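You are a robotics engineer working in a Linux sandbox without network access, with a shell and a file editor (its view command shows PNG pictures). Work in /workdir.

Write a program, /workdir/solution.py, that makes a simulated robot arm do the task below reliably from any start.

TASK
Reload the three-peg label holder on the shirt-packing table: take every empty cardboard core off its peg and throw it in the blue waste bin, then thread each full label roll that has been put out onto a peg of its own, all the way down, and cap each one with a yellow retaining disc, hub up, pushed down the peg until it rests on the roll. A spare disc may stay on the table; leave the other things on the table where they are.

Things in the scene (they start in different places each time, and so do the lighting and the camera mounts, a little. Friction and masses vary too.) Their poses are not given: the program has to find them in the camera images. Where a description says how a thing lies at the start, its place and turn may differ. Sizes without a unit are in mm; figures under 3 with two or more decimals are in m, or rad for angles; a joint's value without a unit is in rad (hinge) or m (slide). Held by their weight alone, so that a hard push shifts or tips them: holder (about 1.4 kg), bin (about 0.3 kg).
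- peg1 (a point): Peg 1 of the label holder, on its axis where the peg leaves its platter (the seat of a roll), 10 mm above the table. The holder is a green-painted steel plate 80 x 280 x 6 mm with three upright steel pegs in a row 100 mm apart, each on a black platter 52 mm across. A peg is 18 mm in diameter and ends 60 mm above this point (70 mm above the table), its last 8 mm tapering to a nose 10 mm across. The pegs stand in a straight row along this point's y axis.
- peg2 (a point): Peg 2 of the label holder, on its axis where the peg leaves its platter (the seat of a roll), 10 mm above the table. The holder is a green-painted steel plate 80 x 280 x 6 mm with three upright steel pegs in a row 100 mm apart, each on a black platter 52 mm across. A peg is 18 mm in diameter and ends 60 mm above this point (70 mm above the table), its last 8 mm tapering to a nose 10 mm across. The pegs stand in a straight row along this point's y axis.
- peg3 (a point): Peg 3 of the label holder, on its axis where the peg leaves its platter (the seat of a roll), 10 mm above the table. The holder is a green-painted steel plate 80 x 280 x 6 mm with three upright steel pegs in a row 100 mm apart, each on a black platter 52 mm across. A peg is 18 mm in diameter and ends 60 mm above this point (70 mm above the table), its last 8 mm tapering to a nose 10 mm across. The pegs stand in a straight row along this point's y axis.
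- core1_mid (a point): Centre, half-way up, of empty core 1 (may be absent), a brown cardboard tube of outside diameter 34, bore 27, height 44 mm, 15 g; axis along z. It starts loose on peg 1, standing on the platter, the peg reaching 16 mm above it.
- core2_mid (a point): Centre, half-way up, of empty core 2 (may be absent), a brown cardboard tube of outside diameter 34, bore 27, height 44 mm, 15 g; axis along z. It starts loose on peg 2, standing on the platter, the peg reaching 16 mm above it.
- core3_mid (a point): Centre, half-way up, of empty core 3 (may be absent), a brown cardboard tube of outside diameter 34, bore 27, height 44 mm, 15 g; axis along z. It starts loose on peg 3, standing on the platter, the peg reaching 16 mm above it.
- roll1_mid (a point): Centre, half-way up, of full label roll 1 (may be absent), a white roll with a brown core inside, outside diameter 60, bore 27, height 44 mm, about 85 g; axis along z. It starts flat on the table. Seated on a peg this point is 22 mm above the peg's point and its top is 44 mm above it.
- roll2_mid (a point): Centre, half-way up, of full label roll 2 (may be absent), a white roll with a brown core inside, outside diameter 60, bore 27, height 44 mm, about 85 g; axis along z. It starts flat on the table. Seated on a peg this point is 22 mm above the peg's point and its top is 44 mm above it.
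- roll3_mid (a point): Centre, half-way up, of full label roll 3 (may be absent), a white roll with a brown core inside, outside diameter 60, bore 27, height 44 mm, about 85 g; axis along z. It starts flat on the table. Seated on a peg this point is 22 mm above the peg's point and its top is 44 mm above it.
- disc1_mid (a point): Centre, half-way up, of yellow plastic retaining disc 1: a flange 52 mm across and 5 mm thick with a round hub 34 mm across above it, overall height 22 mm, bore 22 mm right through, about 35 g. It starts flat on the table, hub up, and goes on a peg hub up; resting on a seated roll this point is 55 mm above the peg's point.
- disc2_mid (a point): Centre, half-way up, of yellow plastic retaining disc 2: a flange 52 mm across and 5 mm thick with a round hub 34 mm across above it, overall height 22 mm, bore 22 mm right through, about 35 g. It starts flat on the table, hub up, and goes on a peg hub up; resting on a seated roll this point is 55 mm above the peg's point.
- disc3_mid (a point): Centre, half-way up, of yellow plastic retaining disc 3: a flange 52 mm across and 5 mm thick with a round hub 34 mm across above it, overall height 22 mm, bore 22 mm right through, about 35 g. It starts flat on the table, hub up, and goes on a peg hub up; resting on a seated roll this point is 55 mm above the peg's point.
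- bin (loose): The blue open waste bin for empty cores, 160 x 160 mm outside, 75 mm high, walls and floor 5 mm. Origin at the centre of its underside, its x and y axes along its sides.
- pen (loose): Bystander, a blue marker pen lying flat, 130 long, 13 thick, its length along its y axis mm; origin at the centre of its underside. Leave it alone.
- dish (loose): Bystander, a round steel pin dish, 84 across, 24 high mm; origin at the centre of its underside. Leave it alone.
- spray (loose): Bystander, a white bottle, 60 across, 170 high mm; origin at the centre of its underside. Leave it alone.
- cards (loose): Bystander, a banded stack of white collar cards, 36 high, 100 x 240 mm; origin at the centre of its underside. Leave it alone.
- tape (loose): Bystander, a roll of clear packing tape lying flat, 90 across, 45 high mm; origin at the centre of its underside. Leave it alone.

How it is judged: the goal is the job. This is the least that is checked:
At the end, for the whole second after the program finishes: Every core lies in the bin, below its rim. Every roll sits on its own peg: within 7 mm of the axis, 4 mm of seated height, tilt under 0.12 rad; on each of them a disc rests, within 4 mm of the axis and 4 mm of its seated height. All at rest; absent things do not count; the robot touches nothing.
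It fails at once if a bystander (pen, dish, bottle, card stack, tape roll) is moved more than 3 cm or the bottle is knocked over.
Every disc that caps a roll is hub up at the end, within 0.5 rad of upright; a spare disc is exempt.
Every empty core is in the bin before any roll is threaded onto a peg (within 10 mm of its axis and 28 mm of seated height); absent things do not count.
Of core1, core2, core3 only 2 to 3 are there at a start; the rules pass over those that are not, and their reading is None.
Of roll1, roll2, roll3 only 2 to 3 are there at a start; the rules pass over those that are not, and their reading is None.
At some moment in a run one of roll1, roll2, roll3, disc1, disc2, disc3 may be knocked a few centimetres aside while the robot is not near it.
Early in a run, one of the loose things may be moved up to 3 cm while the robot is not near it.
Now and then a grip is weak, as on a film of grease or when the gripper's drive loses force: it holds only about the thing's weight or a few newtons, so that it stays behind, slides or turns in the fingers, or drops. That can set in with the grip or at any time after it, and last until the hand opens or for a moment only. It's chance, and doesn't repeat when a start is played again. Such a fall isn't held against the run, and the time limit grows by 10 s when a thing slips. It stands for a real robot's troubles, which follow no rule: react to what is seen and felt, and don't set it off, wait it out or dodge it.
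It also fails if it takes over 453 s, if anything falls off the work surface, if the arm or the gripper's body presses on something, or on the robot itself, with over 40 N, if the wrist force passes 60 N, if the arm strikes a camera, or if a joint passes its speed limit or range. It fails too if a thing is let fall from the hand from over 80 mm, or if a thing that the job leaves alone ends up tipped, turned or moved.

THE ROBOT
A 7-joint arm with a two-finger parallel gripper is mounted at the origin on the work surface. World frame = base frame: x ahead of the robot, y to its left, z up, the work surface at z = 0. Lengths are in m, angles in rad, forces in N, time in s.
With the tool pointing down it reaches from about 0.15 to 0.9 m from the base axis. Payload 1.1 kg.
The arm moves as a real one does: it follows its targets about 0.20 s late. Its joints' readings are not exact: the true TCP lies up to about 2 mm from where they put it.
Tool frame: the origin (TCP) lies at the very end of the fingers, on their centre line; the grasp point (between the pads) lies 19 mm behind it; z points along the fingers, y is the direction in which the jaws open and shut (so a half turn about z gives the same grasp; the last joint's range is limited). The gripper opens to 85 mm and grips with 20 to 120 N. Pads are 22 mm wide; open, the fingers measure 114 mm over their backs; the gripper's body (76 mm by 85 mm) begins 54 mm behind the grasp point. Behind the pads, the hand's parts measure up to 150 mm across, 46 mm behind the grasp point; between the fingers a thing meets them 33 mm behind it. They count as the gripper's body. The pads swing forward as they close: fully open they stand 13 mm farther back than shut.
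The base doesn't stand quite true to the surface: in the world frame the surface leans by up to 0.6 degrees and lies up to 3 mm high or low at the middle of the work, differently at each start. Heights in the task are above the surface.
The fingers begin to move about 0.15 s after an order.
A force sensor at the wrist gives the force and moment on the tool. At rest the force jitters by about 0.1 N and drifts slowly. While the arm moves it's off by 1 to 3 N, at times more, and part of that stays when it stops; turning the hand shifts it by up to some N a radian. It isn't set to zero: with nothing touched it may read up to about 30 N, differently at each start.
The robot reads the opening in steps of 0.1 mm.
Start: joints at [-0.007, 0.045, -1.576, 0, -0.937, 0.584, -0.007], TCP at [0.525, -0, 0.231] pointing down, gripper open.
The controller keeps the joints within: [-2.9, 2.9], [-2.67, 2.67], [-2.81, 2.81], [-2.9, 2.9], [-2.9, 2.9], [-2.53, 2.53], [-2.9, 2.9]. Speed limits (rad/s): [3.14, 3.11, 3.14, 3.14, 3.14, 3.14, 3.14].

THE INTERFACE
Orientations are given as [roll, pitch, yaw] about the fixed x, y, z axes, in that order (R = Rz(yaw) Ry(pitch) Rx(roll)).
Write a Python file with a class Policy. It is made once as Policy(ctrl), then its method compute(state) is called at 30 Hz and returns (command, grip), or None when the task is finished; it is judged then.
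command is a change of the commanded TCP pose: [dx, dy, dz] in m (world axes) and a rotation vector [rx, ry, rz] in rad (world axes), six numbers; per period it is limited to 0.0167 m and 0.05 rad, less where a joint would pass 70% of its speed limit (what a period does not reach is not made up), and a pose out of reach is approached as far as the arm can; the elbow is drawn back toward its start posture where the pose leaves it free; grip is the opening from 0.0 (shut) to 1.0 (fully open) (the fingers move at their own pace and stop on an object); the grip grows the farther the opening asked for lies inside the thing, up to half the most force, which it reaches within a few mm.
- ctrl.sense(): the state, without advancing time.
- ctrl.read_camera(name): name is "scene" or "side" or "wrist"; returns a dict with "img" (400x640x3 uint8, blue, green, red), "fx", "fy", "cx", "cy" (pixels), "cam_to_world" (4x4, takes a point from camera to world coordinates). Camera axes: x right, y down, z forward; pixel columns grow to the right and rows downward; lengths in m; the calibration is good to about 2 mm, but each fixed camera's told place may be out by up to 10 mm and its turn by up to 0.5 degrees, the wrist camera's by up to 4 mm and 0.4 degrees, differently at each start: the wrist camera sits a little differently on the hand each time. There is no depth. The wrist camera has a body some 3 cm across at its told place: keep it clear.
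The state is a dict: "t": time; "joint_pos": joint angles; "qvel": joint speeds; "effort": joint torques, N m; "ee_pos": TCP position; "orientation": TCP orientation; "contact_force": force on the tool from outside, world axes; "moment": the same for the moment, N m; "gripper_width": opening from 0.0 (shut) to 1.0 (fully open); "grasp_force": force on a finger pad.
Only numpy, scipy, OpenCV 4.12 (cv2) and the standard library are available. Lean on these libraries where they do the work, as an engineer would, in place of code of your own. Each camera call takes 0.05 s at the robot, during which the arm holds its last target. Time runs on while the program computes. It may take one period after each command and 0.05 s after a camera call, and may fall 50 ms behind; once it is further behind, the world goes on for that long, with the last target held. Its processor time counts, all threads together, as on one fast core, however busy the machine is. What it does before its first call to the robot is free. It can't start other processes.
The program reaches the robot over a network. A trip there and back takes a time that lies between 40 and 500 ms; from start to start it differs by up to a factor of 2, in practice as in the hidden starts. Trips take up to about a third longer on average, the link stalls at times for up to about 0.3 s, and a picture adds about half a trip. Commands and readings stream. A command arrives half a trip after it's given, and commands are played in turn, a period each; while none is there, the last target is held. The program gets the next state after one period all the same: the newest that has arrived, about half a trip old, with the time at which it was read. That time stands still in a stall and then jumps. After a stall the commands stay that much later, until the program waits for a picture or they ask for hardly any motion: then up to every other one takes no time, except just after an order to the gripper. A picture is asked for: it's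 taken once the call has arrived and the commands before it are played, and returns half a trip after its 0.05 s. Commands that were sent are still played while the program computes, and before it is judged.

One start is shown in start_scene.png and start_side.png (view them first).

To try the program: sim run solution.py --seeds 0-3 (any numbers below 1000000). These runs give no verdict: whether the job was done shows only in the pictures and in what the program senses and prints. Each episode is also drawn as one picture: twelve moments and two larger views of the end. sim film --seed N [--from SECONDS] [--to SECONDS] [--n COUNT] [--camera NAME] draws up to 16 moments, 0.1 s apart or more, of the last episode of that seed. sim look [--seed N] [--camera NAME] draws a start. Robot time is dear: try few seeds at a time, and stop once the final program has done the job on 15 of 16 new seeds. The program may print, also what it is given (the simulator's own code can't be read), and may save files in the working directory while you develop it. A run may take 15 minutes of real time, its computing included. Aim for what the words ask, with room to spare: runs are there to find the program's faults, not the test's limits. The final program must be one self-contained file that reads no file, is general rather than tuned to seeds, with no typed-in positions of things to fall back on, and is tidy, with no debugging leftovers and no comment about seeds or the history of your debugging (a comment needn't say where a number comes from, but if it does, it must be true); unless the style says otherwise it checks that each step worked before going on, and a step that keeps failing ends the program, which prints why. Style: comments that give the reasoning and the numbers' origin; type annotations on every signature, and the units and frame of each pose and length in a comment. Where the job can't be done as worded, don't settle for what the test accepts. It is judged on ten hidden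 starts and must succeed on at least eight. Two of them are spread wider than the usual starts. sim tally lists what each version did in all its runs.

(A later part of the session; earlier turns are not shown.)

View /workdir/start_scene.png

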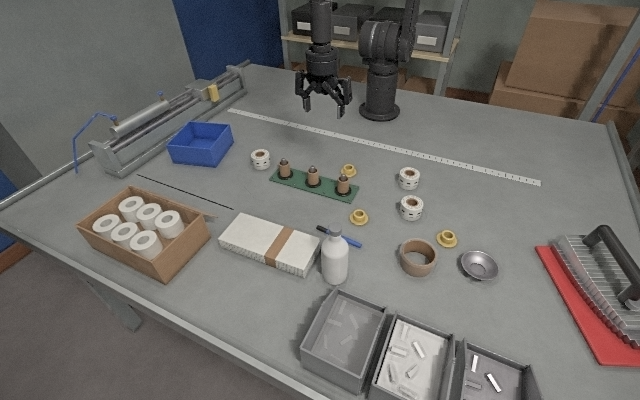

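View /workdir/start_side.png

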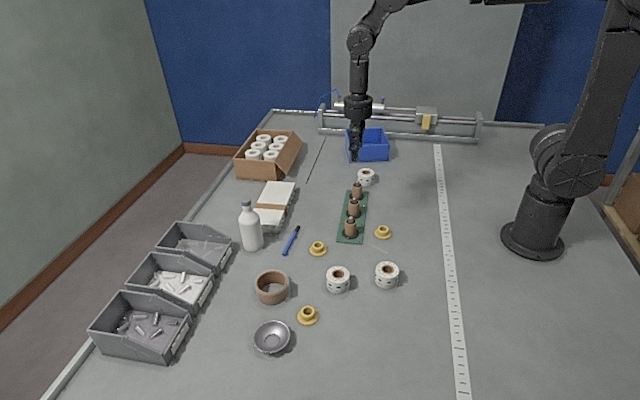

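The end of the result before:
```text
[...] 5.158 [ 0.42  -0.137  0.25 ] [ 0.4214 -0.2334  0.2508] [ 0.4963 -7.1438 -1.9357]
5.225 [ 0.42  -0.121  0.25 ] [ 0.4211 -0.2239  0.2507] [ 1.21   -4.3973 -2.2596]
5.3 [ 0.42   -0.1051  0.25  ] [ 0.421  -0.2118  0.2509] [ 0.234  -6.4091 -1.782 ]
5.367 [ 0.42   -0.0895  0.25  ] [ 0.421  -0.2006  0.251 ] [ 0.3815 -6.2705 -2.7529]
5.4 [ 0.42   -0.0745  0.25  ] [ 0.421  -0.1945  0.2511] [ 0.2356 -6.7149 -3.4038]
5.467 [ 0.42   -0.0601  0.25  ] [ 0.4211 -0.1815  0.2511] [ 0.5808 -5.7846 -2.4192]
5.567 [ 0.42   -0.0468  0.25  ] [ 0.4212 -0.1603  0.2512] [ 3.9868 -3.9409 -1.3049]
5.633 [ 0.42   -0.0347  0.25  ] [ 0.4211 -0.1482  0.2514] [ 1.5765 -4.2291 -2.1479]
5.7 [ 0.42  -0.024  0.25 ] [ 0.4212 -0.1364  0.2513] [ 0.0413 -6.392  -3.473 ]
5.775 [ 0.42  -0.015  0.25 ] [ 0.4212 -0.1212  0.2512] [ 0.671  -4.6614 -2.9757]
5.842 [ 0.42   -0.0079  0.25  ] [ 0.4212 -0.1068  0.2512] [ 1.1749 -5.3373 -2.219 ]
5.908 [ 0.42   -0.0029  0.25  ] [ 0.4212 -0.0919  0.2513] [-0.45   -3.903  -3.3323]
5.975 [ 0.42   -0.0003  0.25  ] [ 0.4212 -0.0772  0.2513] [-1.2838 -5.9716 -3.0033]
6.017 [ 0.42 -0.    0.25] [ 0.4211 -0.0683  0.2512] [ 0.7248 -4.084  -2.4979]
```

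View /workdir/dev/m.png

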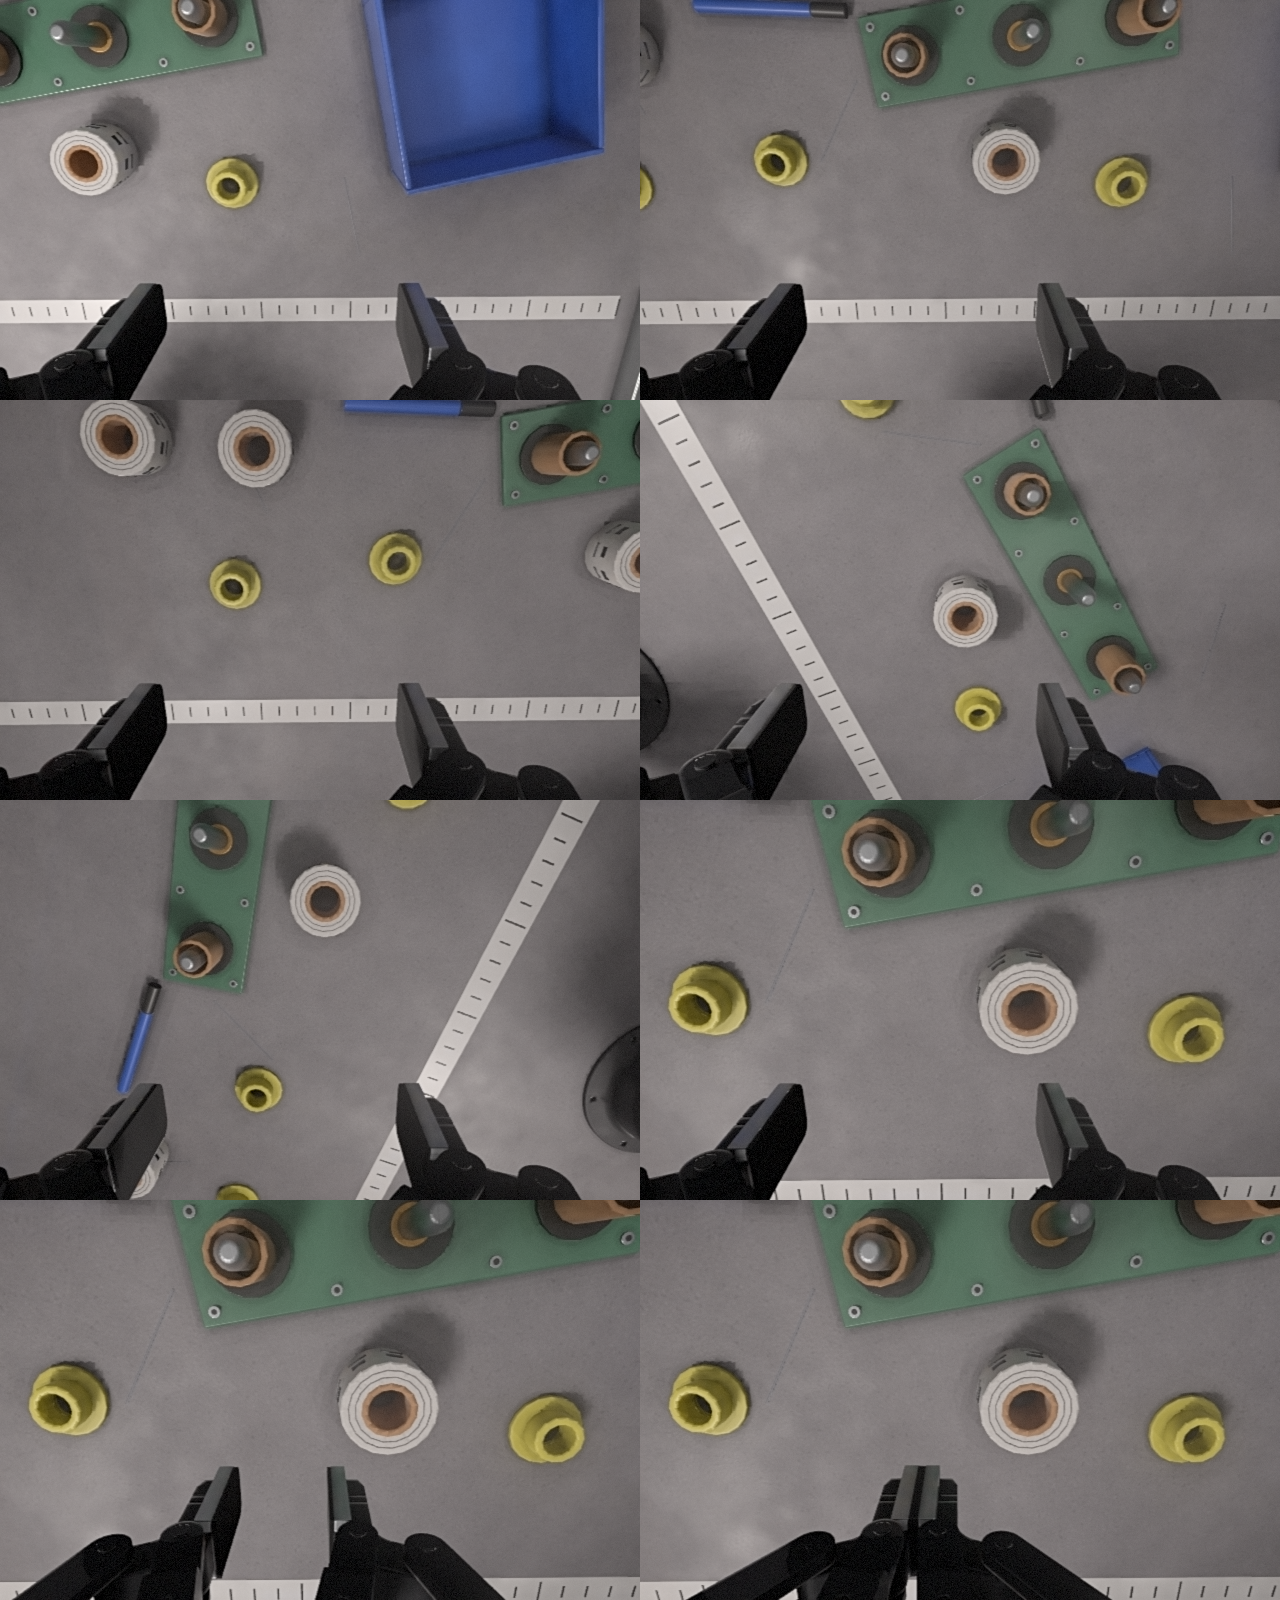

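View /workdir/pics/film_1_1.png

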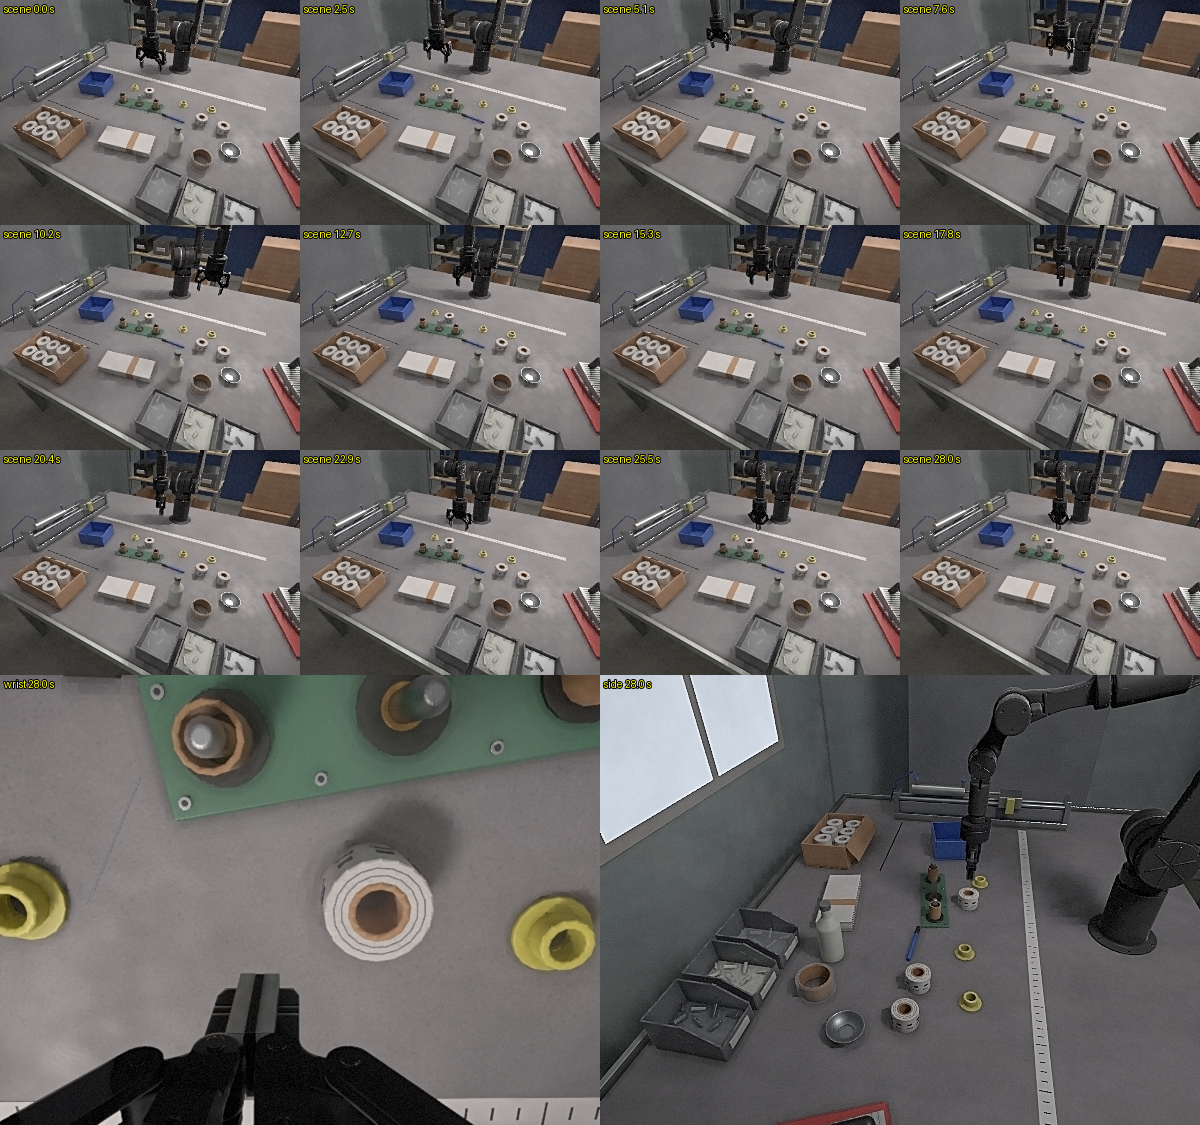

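```bash
cd /workdir; rm pics/look_*; time (for s in 0 2 3 4 5 6 7 8 9 10 11 12 13 14 15 16 17 18; do sim look --seed $s --camera wrist; done > dev/looks.txt); mkdir -p dev/wl; i=0; for f in $(cut -d' ' -f2 dev/looks.txt); do cp $f dev/wl/$i.png; i=$((i+1)); done; python3 -c "
import cv2,numpy as np
ims=[cv2.resize(cv2.imread(f'dev/wl/{i}.png'),None,fx=.75,fy=.75,interpolation=cv2.INTER_AREA) for i in range(18)]
cv2.imwrite('dev/m.png',np.vstack([np.hstack(ims[i*3:i*3+3]) for i in range(6)]))"
cat > dev/probe2.py <<'E'
import numpy as np, cv2, pickle, time
class Policy:
    def __init__(s,ctrl):
        s.c=ctrl; s.g=s.run(); s.log=[]; s.pics=[]
    def compute(s,st):
        s.st=st; s.log.append((dict(st),getattr(s,'p',None)))
        try: return next(s.g)
        except StopIteration:
            pickle.dump((s.log,s.pics),open('/workdir/dev/sv_%d.pkl'%int(s.pics[0][1]['fx']*1000),'wb')); print(int(s.pics[0][1]['fx']*1000)); return None
    def snap(s,n):
        d=s.c.read_camera(n); st=s.c.sense(); s.pics.append((n,d,st)); return d
    def move(s,p,yaw=0,g=1.0,w=12,v=.22):
        p=np.array(p,float); d=p-s.p; n=int(max(np.linalg.norm(d)/v,abs(yaw-s.yaw)/0.95)*30)+10
        u=np.linspace(0,1,n+1); u=u*u*(3-2*u); dy=yaw-s.yaw
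        for k in np.diff(u):
            s.p=s.p+d*k
            yield np.r_[d*k,0,0,dy*k],g
        s.yaw=yaw
        for i in range(w): yield np.zeros(6),g
    def run(s):
        s.p=np.array(s.st['ee_pos']); s.yaw=0
        s.snap('scene'); s.snap('side'); d=s.snap('wrist')
        h=cv2.cvtColor(d['img'],cv2.COLOR_BGR2HSV); v,u=np.nonzero(cv2.inRange(h,(55,70,40),(85,255,255)))
        T=d['cam_to_world']; r=T[:3,:3]@[(np.median(u)-d['cx'])/d['fx'],(np.median(v)-d['cy'])/d['fy'],1]; c=T[:3,3]-r*T[2,3]/r[2]; print(c)
        q=np.pi/2
        for p,y in [((.55,-.40,.38),-q),((.55,-.14,.38),-q),((.55,.12,.38),-q),((.55,.40,.38),q),((.55,.14,.38),q),((c[0],c[1]+.02,.2),q),((c[0],c[1],.2),0),((c[0],c[1]-.02,.2),-q)]:
            yield from s.move(p,y); s.snap('wrist'); print(s.st['t'],s.p,s.st['ee_pos'],s.st['joint_pos'].round(2))
E
time sim run dev/probe2.py --seeds 3,8,11
```

View /workdir/dev/m.png

```text
seed 3: ran (27.42 s)
  peaks (forces smoothed over 0.04 s; joint_speed as a share of its limit): {'wrist_N': 0.72, 'joint_speed': 0.35}
  printed:
    [ 0.65479681 -0.012904    0.        ]
    4.2583 [ 0.55 -0.4   0.38] [ 0.54745262 -0.38498819  0.37896639] [-0.62  0.37 -0.93  0.   -0.88  0.96  0.89]
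    6.9417 [ 0.55 -0.14  0.38] [ 0.55055013 -0.16241069  0.38151195] [-0.29  0.13 -1.19  0.   -0.96  0.86  1.28]
    9.4167 [0.55 0.12 0.38] [0.5475192  0.09464859 0.38061503] [ 0.16  0.09 -1.23  0.   -0.98  0.84  1.73]
    14.1917 [0.55 0.4  0.38] [0.55020376 0.39496369 0.38045359] [ 0.62  0.39 -0.91  0.   -0.86  0.99 -0.89]
    16.775 [0.55 0.14 0.38] [0.55056706 0.16631908 0.38143759] [ 0.29  0.13 -1.19  0.   -0.95  0.87 -1.28]
    19.2083 [0.65479681 0.007096   0.2       ] [0.6453053  0.01917397 0.21609954] [ 0.02  0.33 -1.3   0.   -0.83  0.69 -1.55]
    22.275 [ 0.65479681 -0.012904    0.2       ] [ 0.65642127 -0.01204859  0.20095005] [-0.02  0.36 -1.29 -0.   -0.82  0.67 -0.11]
    25.3167 [ 0.65479681 -0.032904    0.2       ] [ 0.65522245 -0.03201546  0.20071573] [-0.05  0.36 -1.29 -0.   -0.82  0.67  1.43]
    318126
seed 8: ran (26.63 s)
  peaks (forces smoothed over 0.04 s; joint_speed as a share of its limit): {'wrist_N': 0.85, 'joint_speed': 0.35}
  printed:
    [ 0.56501516 -0.00669388  0.        ]
    4.275 [ 0.55 -0.4   0.38] [ 0.54770825 -0.37814759  0.37251713] [-0.61  0.36 -0.95  0.   -0.89  0.95  0.88]
    6.9 [ 0.55 -0.14  0.38] [ 0.55053808 -0.14984477  0.38116113] [-0.27  0.13 -1.2   0.   -0.96  0.86  1.3 ]
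    9.3 [0.55 0.12 0.38] [0.54842316 0.10831718 0.38088416] [ 0.19  0.1  -1.22  0.   -0.97  0.84  1.76]
    13.8583 [0.55 0.4  0.38] [0.55031204 0.39461557 0.38043812] [ 0.62  0.39 -0.91  0.   -0.86  0.99 -0.89]
    16.4167 [0.55 0.14 0.38] [0.55055199 0.15064167 0.38118835] [ 0.26  0.12 -1.2   0.   -0.95  0.87 -1.31]
    18.6583 [0.56501516 0.01330612 0.2       ] [0.5640962  0.0237099  0.21625711] [ 0.04  0.14 -1.51  0.   -0.88  0.61 -1.53]
    21.5917 [ 0.56501516 -0.00669388  0.2       ] [ 0.56556215 -0.00560594  0.19990117] [-0.02  0.15 -1.53 -0.   -0.88  0.58 -0.12]
    24.525 [ 0.56501516 -0.02669388  0.2       ] [ 0.56546421 -0.02617906  0.20073462] [-0.05  0.16 -1.52 -0.   -0.88  0.58  1.45]
    318126
seed 11: ran (26.52 s)
  peaks (forces smoothed over 0.04 s; joint_speed as a share of its limit): {'wrist_N': 1.11, 'joint_speed': 0.35}
  printed:
    [0.59206308 0.01893495 0.        ]
    4.0583 [ 0.55 -0.4   0.38] [ 0.54807558 -0.38749599  0.37755281] [-0.62  0.37 -0.92  0.   -0.88  0.96  0.9 ]
    6.6917 [ 0.55 -0.14  0.38] [ 0.55057564 -0.1576873   0.38113301] [-0.29  0.13 -1.19  0.   -0.96  0.86  1.28]
    9.15 [0.55 0.12 0.38] [0.5480015  0.10479758 0.38081114] [ 0.18  0.1  -1.23  0.   -0.98  0.84  1.75]
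    13.6833 [0.55 0.4  0.38] [0.5502556  0.39750437 0.38046932] [ 0.62  0.39 -0.9   0.   -0.86  0.99 -0.92]
    16.225 [0.55 0.14 0.38] [0.55064507 0.15943241 0.38090219] [ 0.27  0.13 -1.19  0.   -0.95  0.87 -1.29]
    18.5417 [0.59206308 0.03893495 0.2       ] [0.58505751 0.05623897 0.23091138] [ 0.09  0.19 -1.43  0.   -0.88  0.65 -1.48]
    21.5167 [0.59206308 0.01893495 0.2       ] [0.59371242 0.0192478  0.20039065] [ 0.03  0.22 -1.46 -0.   -0.86  0.61 -0.01]
    24.425 [ 0.59206308 -0.00106505  0.2       ] [5.92186257e-01 6.67212495e-05 1.99842459e-01] [-0.01  0.22 -1.46 -0.   -0.87  0.6   1.45]
    318126
seed 3 drawn, picture: /workdir/pics/film_4_3.png
seed 8 drawn, picture: /workdir/pics/film_4_8.png
seed 11 drawn, picture: /workdir/pics/film_4_11.png
3 run

real	0m53.060s
user	0m0.678s
sys	0m0.610s

real	1m4.074s
user	0m0.032s
sys	0m0.016s
```

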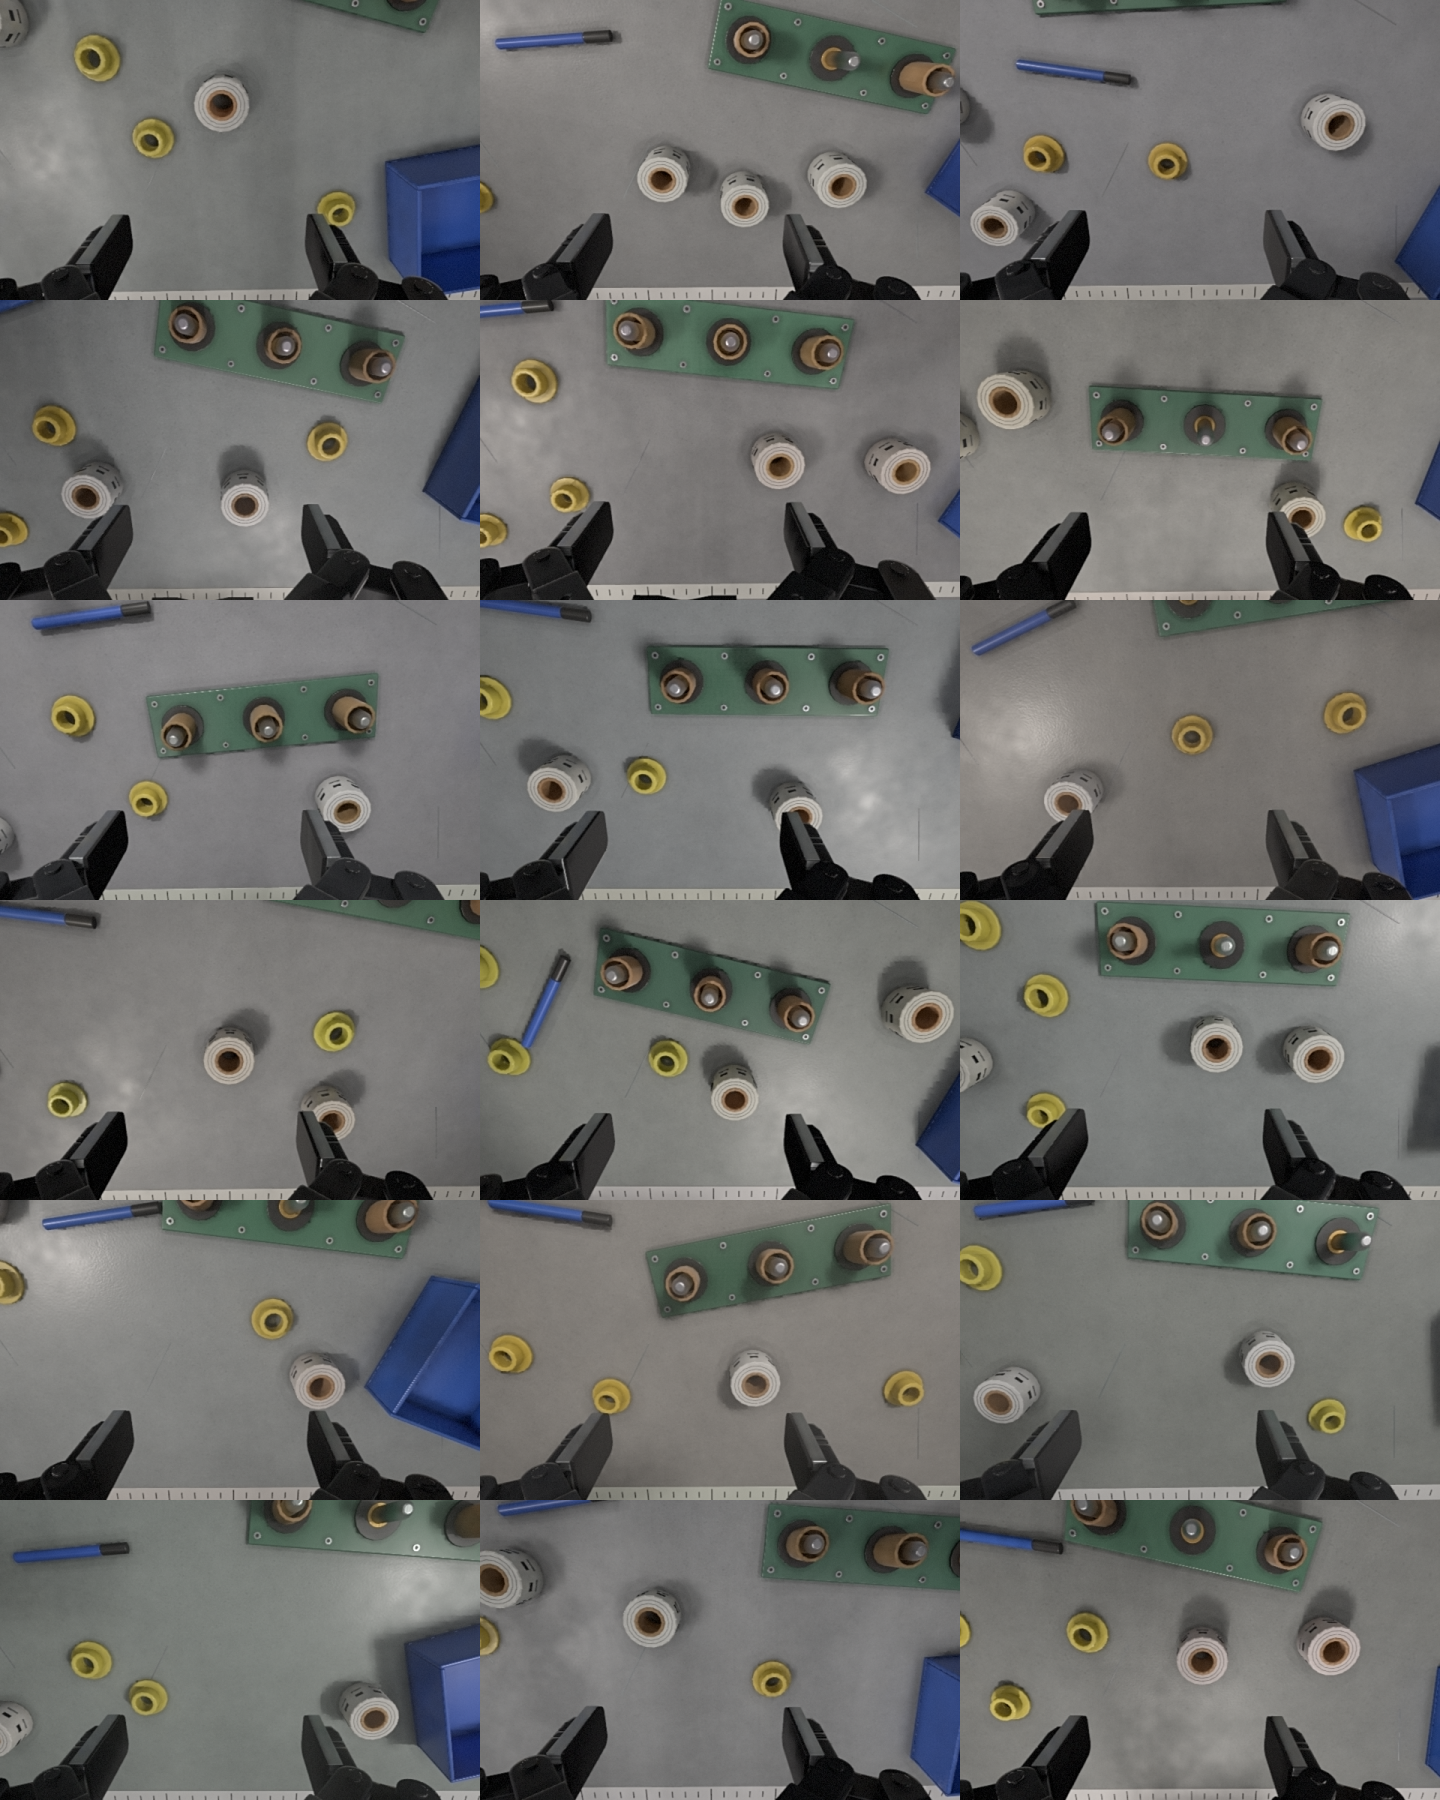

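```bash
cd /workdir; ls dev; python3 -c "
import cv2,numpy as np,pickle
log,pics=pickle.load(open('dev/sv_318126.pkl','rb'))
print([(d['fx'],d['cx'],d['cy']) for n,d,st in pics[:3]])
ims=[d['img'] for n,d,st in pics[3:]]
cv2.imwrite('dev/m.png',np.vstack([np.hstack(ims[i*2:i*2+2]) for i in range(4)]))
a=pics[-2][1]['img']
cv2.imwrite('dev/z.png',cv2.resize(a[40:260,150:520],None,fx=4,fy=4,interpolation=cv2.INTER_CUBIC))
"
```

View /workdir/dev/m.png

View /workdir/dev/z.png

```text
looks.txt
m.png
p1.pkl
probe.py
probe2.py
sv_318126.pkl
wl
[(318.1266119393278, 321.6288875171214, 195.46687613261642), (371.1869391568936, 323.85090085144174, 205.91735471283891), (403.7271399236177, 317.8215265910016, 198.53843020868277)]
```

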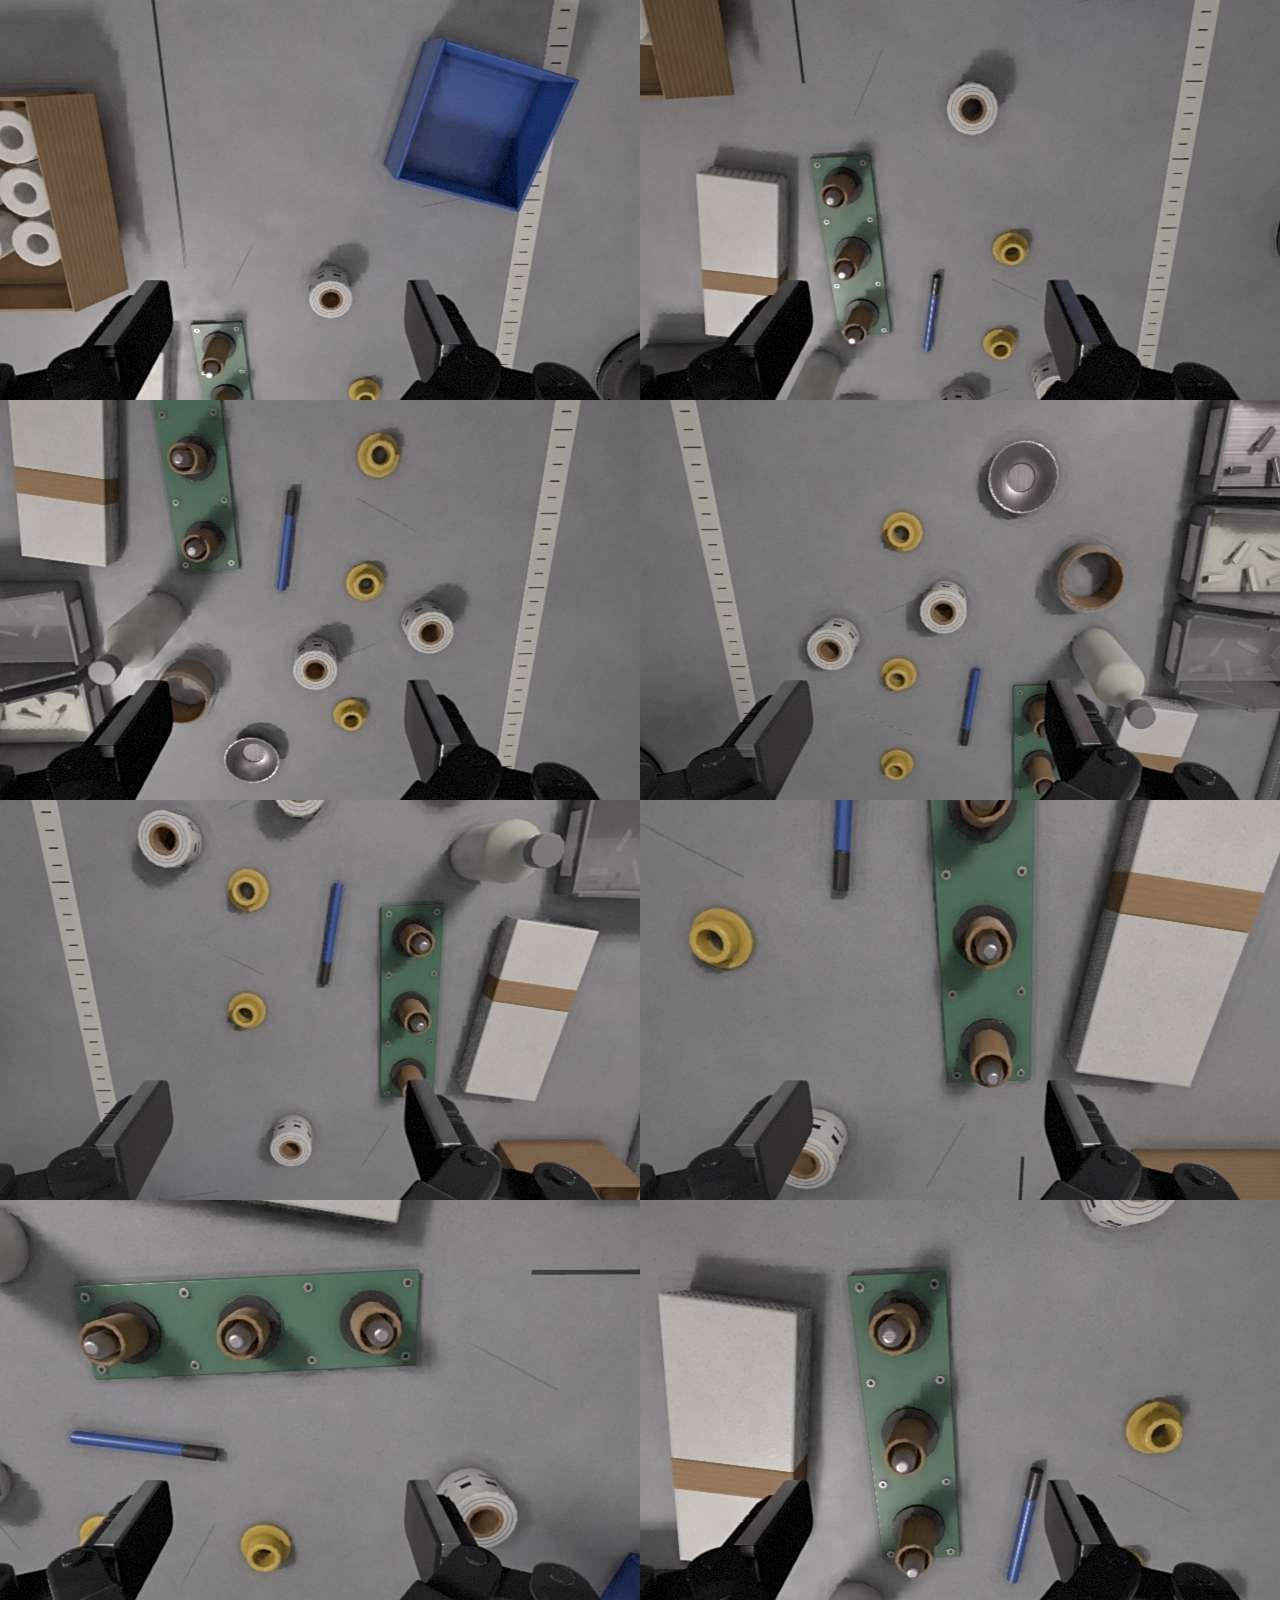

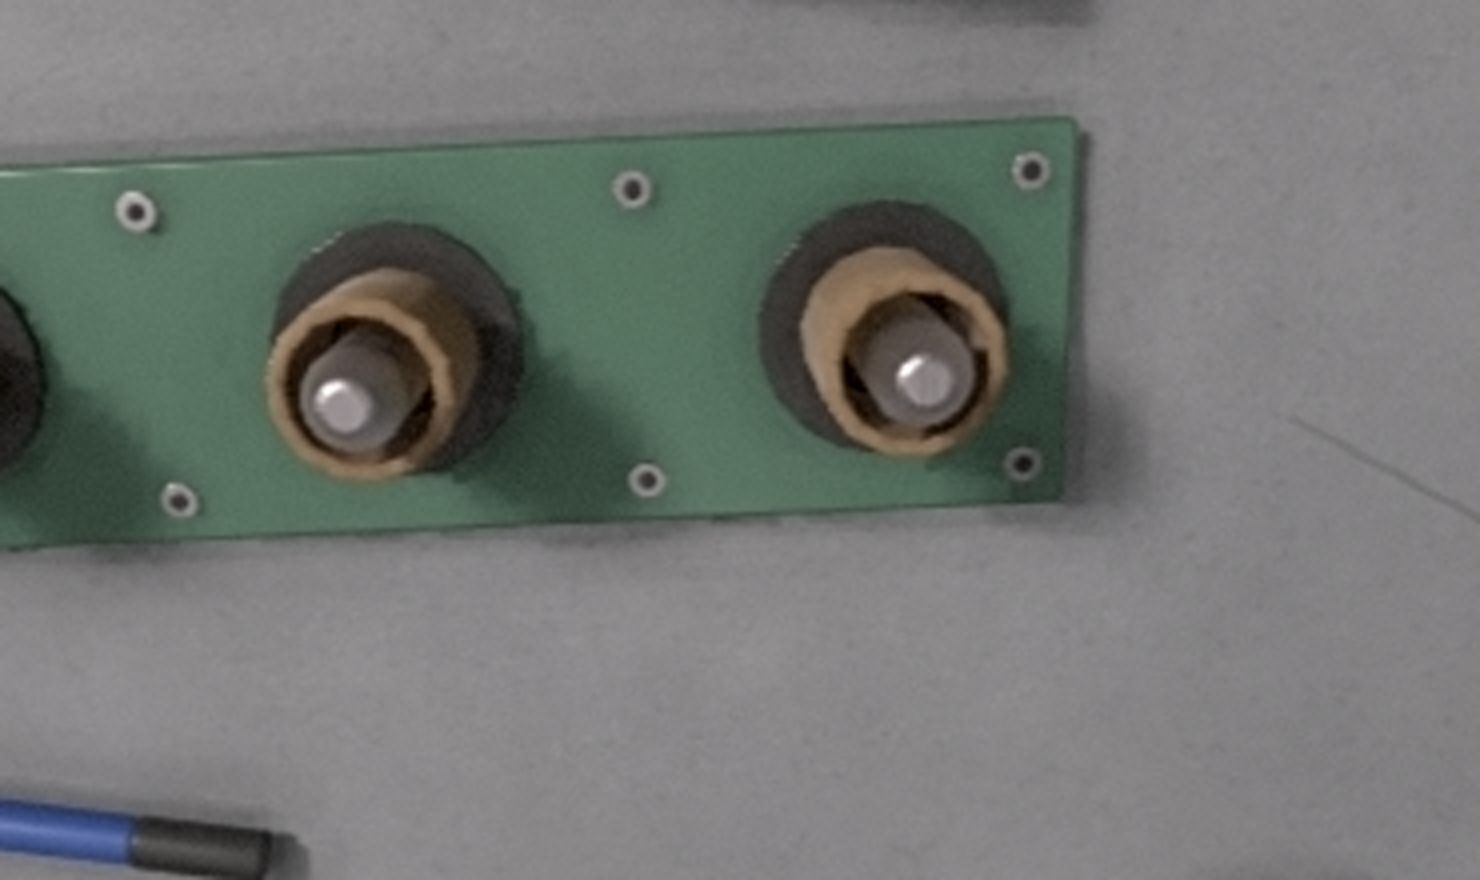

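```bash
cd /workdir; cat > dev/col.py <<'E'
import cv2,numpy as np,glob
tiles=[]
for i in range(18):
    im=cv2.imread(f'dev/wl/{i}.png').astype(np.float32)
    med=np.median(im[:280].reshape(-1,3),0); wb=np.clip(im*med.mean()/med/255,0,1)
    hsv=cv2.cvtColor(cv2.GaussianBlur(wb,(0,0),.8),cv2.COLOR_BGR2HSV)
    H,S,V=hsv[...,0],hsv[...,1],hsv[...,2]
    m=(V>.12)
    h,_,_=np.histogram2d(S[m],H[m],bins=(100,240),range=((0,1),(0,240)))
    t=cv2.applyColorMap(np.clip(np.log1p(h)*40,0,255).astype(np.uint8),cv2.COLORMAP_INFERNO)
    t=cv2.resize(t,None,fx=2,fy=2,interpolation=0)
    for x in range(0,240,20): t[:,x*2]=(90,90,90)
    for y in range(0,100,20): t[y*2]=(90,90,90)
    tiles.append(t); print(i,med)
cv2.imwrite('dev/m.png',np.vstack([np.hstack(tiles[i*3:i*3+3]) for i in range(6)]))
E
python3 dev/col.py
cat > dev/ba.py <<'E'
import cv2,numpy as np,pickle
from scipy.optimize import least_squares
from scipy.spatial.transform import Rotation as Ro
np.set_printoptions(precision=3,suppress=True,linewidth=150)
def proj(d,P,T=None,k=0,f=1):
    T=d['cam_to_world'] if T is None else T
    q=(P-T[:3,3])@T[:3,:3]; x=q[...,:2]/q[...,2:]; x=x*(1+k*(x**2).sum(-1,keepdims=True))
    return x*d['fx']*f+[d['cx'],d['cy']]
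def back(d,uv,z):
    T=d['cam_to_world']; r=np.c_[(uv-[d['cx'],d['cy']])/d['fx'],np.ones(len(uv))]@T[:3,:3].T
    return T[:3,3]+r*((z-T[2,3])/r[:,2])[:,None]
def world(h,L):
    c,s=np.cos(h[2]),np.sin(h[2]); return np.c_[h[0]+c*L[:,0]-s*L[:,1],h[1]+s*L[:,0]+c*L[:,1],L[:,2]]
def spot(d,P,kind):
    g=cv2.cvtColor(d['img'],cv2.COLOR_BGR2GRAY).astype(np.float32)
    a=np.arange(-50,51)*.0004; X,Y=np.meshgrid(a,a); G=np.stack([X+P[0],Y+P[1],X*0+P[2]],-1); uv=proj(d,G).astype(np.float32)
    o=cv2.remap(g,uv[...,0],uv[...,1],cv2.INTER_CUBIC)
    n=14 if kind=='s' else 19
    r=np.hypot(X,Y)[50-n:51+n,50-n:51+n]
    t=((r<.0042)&(r>.0018)) if kind=='s' else r<.0047
    t=cv2.GaussianBlur(t.astype(np.float32),(0,0),1.3)
    m=cv2.matchTemplate(o,t,cv2.TM_CCOEFF_NORMED); _,v,_,(x,y)=cv2.minMaxLoc(m)
    if min(x,y)==0 or max(x,y)==len(m)-1: return None,0
    dx=.5*(m[y,x-1]-m[y,x+1])/(m[y,x-1]-2*v+m[y,x+1]); dy=.5*(m[y-1,x]-m[y+1,x])/(m[y-1,x]-2*v+m[y+1,x])
    return proj(d,P+[(x+dx+n-50)*.0004,(y+dy+n-50)*.0004,0]),v
L=np.array([[x,y,.007] for x in(-.03,.03) for y in(-.13,-.05,.05,.13)]+[[0,y,.07] for y in(-.1,0,.1)])
for fn,idx in(('dev/sv_318126.pkl',-2),('dev/p1.pkl',2)):
    log,pics=pickle.load(open(fn,'rb'))
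    d=pics[idx][1]; m=cv2.inRange(cv2.cvtColor(d['img'],cv2.COLOR_BGR2HSV),(55,60,40),(85,255,255)); m=cv2.morphologyEx(m,cv2.MORPH_OPEN,np.ones((3,3)))
    v,u=np.nonzero(m); c,(w,hh),a=cv2.minAreaRect((back(d,np.c_[u,v],.006)[:,:2]*1000).astype(np.float32)); print(c,w,hh,a)
    a=np.radians(a)+(0 if hh>w else -np.pi/2); h=np.array([c[0]/1e3,c[1]/1e3,a])
    obs=[]
    for vi,(n,d,st) in enumerate(pics):
        if n!='wrist':continue
        for j,P in enumerate(world(h,L)):
            uv=proj(d,P)
            if 10<uv[0]<630 and 10<uv[1]<275:
                p,v=spot(d,P,'s' if j<8 else 't')
                if v>.6: obs.append((vi,j,p,v))
    def res(x,dist):
        D=np.eye(4);D[:3,:3]=Ro.from_rotvec(x[3:6]).as_matrix();D[:3,3]=x[:3]
        W=world(h,L+x[8:].reshape(-1,3))
        return np.r_[np.concatenate([proj(pics[vi][1],W[j],pics[vi][1]['cam_to_world']@D,x[6]*dist,1+x[7]*dist)-p for vi,j,p,v in obs]),x[:3]/.004*.2,x[3:6]/.007*.2]
    for dist in(0,1):
        r=least_squares(res,np.zeros(41),args=(dist,),loss='soft_l1',f_scale=.3); print(len(obs),'rms',r.fun.std(),r.x[:3]*1e3,np.degrees(r.x[3:6]),r.x[6:8]); 
        print(((L+r.x[8:].reshape(-1,3))*1e3).T)
    for o,e in zip(obs,r.fun[:-6].reshape(-1,2)): print(o[0],o[1],round(o[3],2),e.round(2),end='; ')
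E
python3 dev/ba.py
```

View /workdir/dev/m.png

```text
0 [115. 118. 117.]
1 [119. 121. 124.]
2 [119. 118. 119.]
3 [108. 110. 110.]
4 [116. 118. 121.]
5 [119. 124. 126.]
6 [127. 125. 127.]
7 [121. 121. 120.]
8 [110. 114. 118.]
9 [120. 122. 124.]
10 [117. 122. 121.]
11 [120. 124. 122.]
12 [124. 126. 126.]
13 [118. 124. 128.]
14 [113. 119. 117.]
15 [117. 121. 117.]
16 [117. 117. 117.]
17 [111. 115. 116.]
(687.6649780273438, 28.947479248046875) 73.83809661865234 268.7817077636719 3.2063262462615967
41 rms 0.13950676324461322 [-1.274  0.851 -0.29 ] [0.097 0.11  0.415] [ 0.004 -0.009]
[[ -32.119  -30.967  -29.511  -28.109   27.965   29.119   30.608   31.702   -1.801   -0.31     1.355]
 [-126.6    -46.682   53.549  133.794 -127.41   -47.322   52.796  132.823  -96.4      3.642  103.791]
 [   7.254    7.152    7.133    6.649    7.764    7.821    7.785    8.032   67.927   67.588   67.275]]
41 rms 0.1147478601539864 [-1.229  0.357 -0.378] [0.125 0.106 0.373] [-0.001  0.006]
[[ -32.089  -30.976  -29.573  -28.304   28.065   29.158   30.593   31.607   -1.742   -0.309    1.289]
 [-126.639  -46.684   53.648  133.831 -127.429  -47.253   52.96   132.999  -96.442    3.721  103.987]
 [   5.094    5.016    5.006    4.754    5.625    5.536    5.586    6.094   65.877   65.483   65.429]]
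4 0 0.94 [ 0.1  -0.15]; 4 1 0.9 [0.25 0.03]; 4 4 0.88 [ 0.08 -0.15]; 4 5 0.91 [ 0.03 -0.07]; 4 8 0.92 [ 0.07 -0.09]; 4 9 0.89 [ 0.2  -0.03]; 5 2 0.86 [-0.06  0.03]; 5 3 0.96 [-0.07 -0.  ]; 5 5 0.68 [-0.01 -0.07]; 5 6 0.9 [-0.11 -0.06]; 5 7 0.96 [-0.22  0.14]; 5 9 0.84 [-0.04 -0.34]; 5 10 0.93 [-0.01  0.11]; 7 2 0.7 [-0.3   0.11]; 7 3 0.88 [-0.06 -0.01]; 7 5 0.64 [-0.1   0.24]; 7 6 0.86 [ 0.04 -0.04]; 7 7 0.94 [-0.02 -0.05]; 7 9 0.75 [0.13 0.44]; 7 10 0.8 [-0.05  0.07]; 8 1 0.62 [0.09 0.08]; 8 2 0.79 [ 0.11 -0.06]; 8 5 0.66 [-0.03 -0.11]; 8 6 0.84 [-0.04 -0.06]; 8 9 0.78 [ 0.13 -0.2 ]; 9 0 0.76 [0.06 0.04]; 9 1 0.77 [-0.06 -0.02]; 9 2 0.8 [0.01 0.01]; 9 4 0.66 [0.03 0.04]; 9 5 0.72 [-0.05 -0.07]; 9 6 0.84 [0.04 0.04]; 9 7 0.88 [0.1  0.08]; 9 8 0.78 [0.01 0.03]; 9 9 0.81 [-0.24 -0.01]; 9 10 0.76 [ 0.02 -0.03]; 10 0 0.77 [-0.09  0.14]; 10 1 0.82 [-0.01 -0.01]; 10 4 0.74 [-0.09  0.11]; 10 5 0.84 [-0.02  0.05]; 10 8 0.82 [-0.07  0.06]; 10 9 0.87 [ 0.18 -0.09]; (516.6903076171875, -135.3048858642578) 2.123169183731079 1.856391191482544 6.081448078155518
1 rms 5.53575745889337e-10 [-0. -0.  0.] [ 0. -0. -0.] [-0.  0.]
[[ -30.     -30.     -18.151  -30.      30.      30.      30.      30.       0.       0.       0.   ]
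 [-130.     -50.      48.666  130.    -130.     -50.      50.     130.    -100.       0.     100.   ]
 [   7.       7.       9.816    7.       7.       7.       7.       7.      70.      70.      70.   ]]
1 rms 5.105764517234705e-10 [ 0.  0. -0.] [-0.  0.  0.] [0.    0.001]
[[ -30.     -30.     -18.243  -30.      30.      30.      30.      30.       0.       0.       0.   ]
 [-130.     -50.      48.604  130.    -130.     -50.      50.     130.    -100.       0.     100.   ]
 [   7.       7.       9.802    7.       7.       7.       7.       7.      70.      70.      70.   ]]
2 2 0.77 [0. 0.];
```

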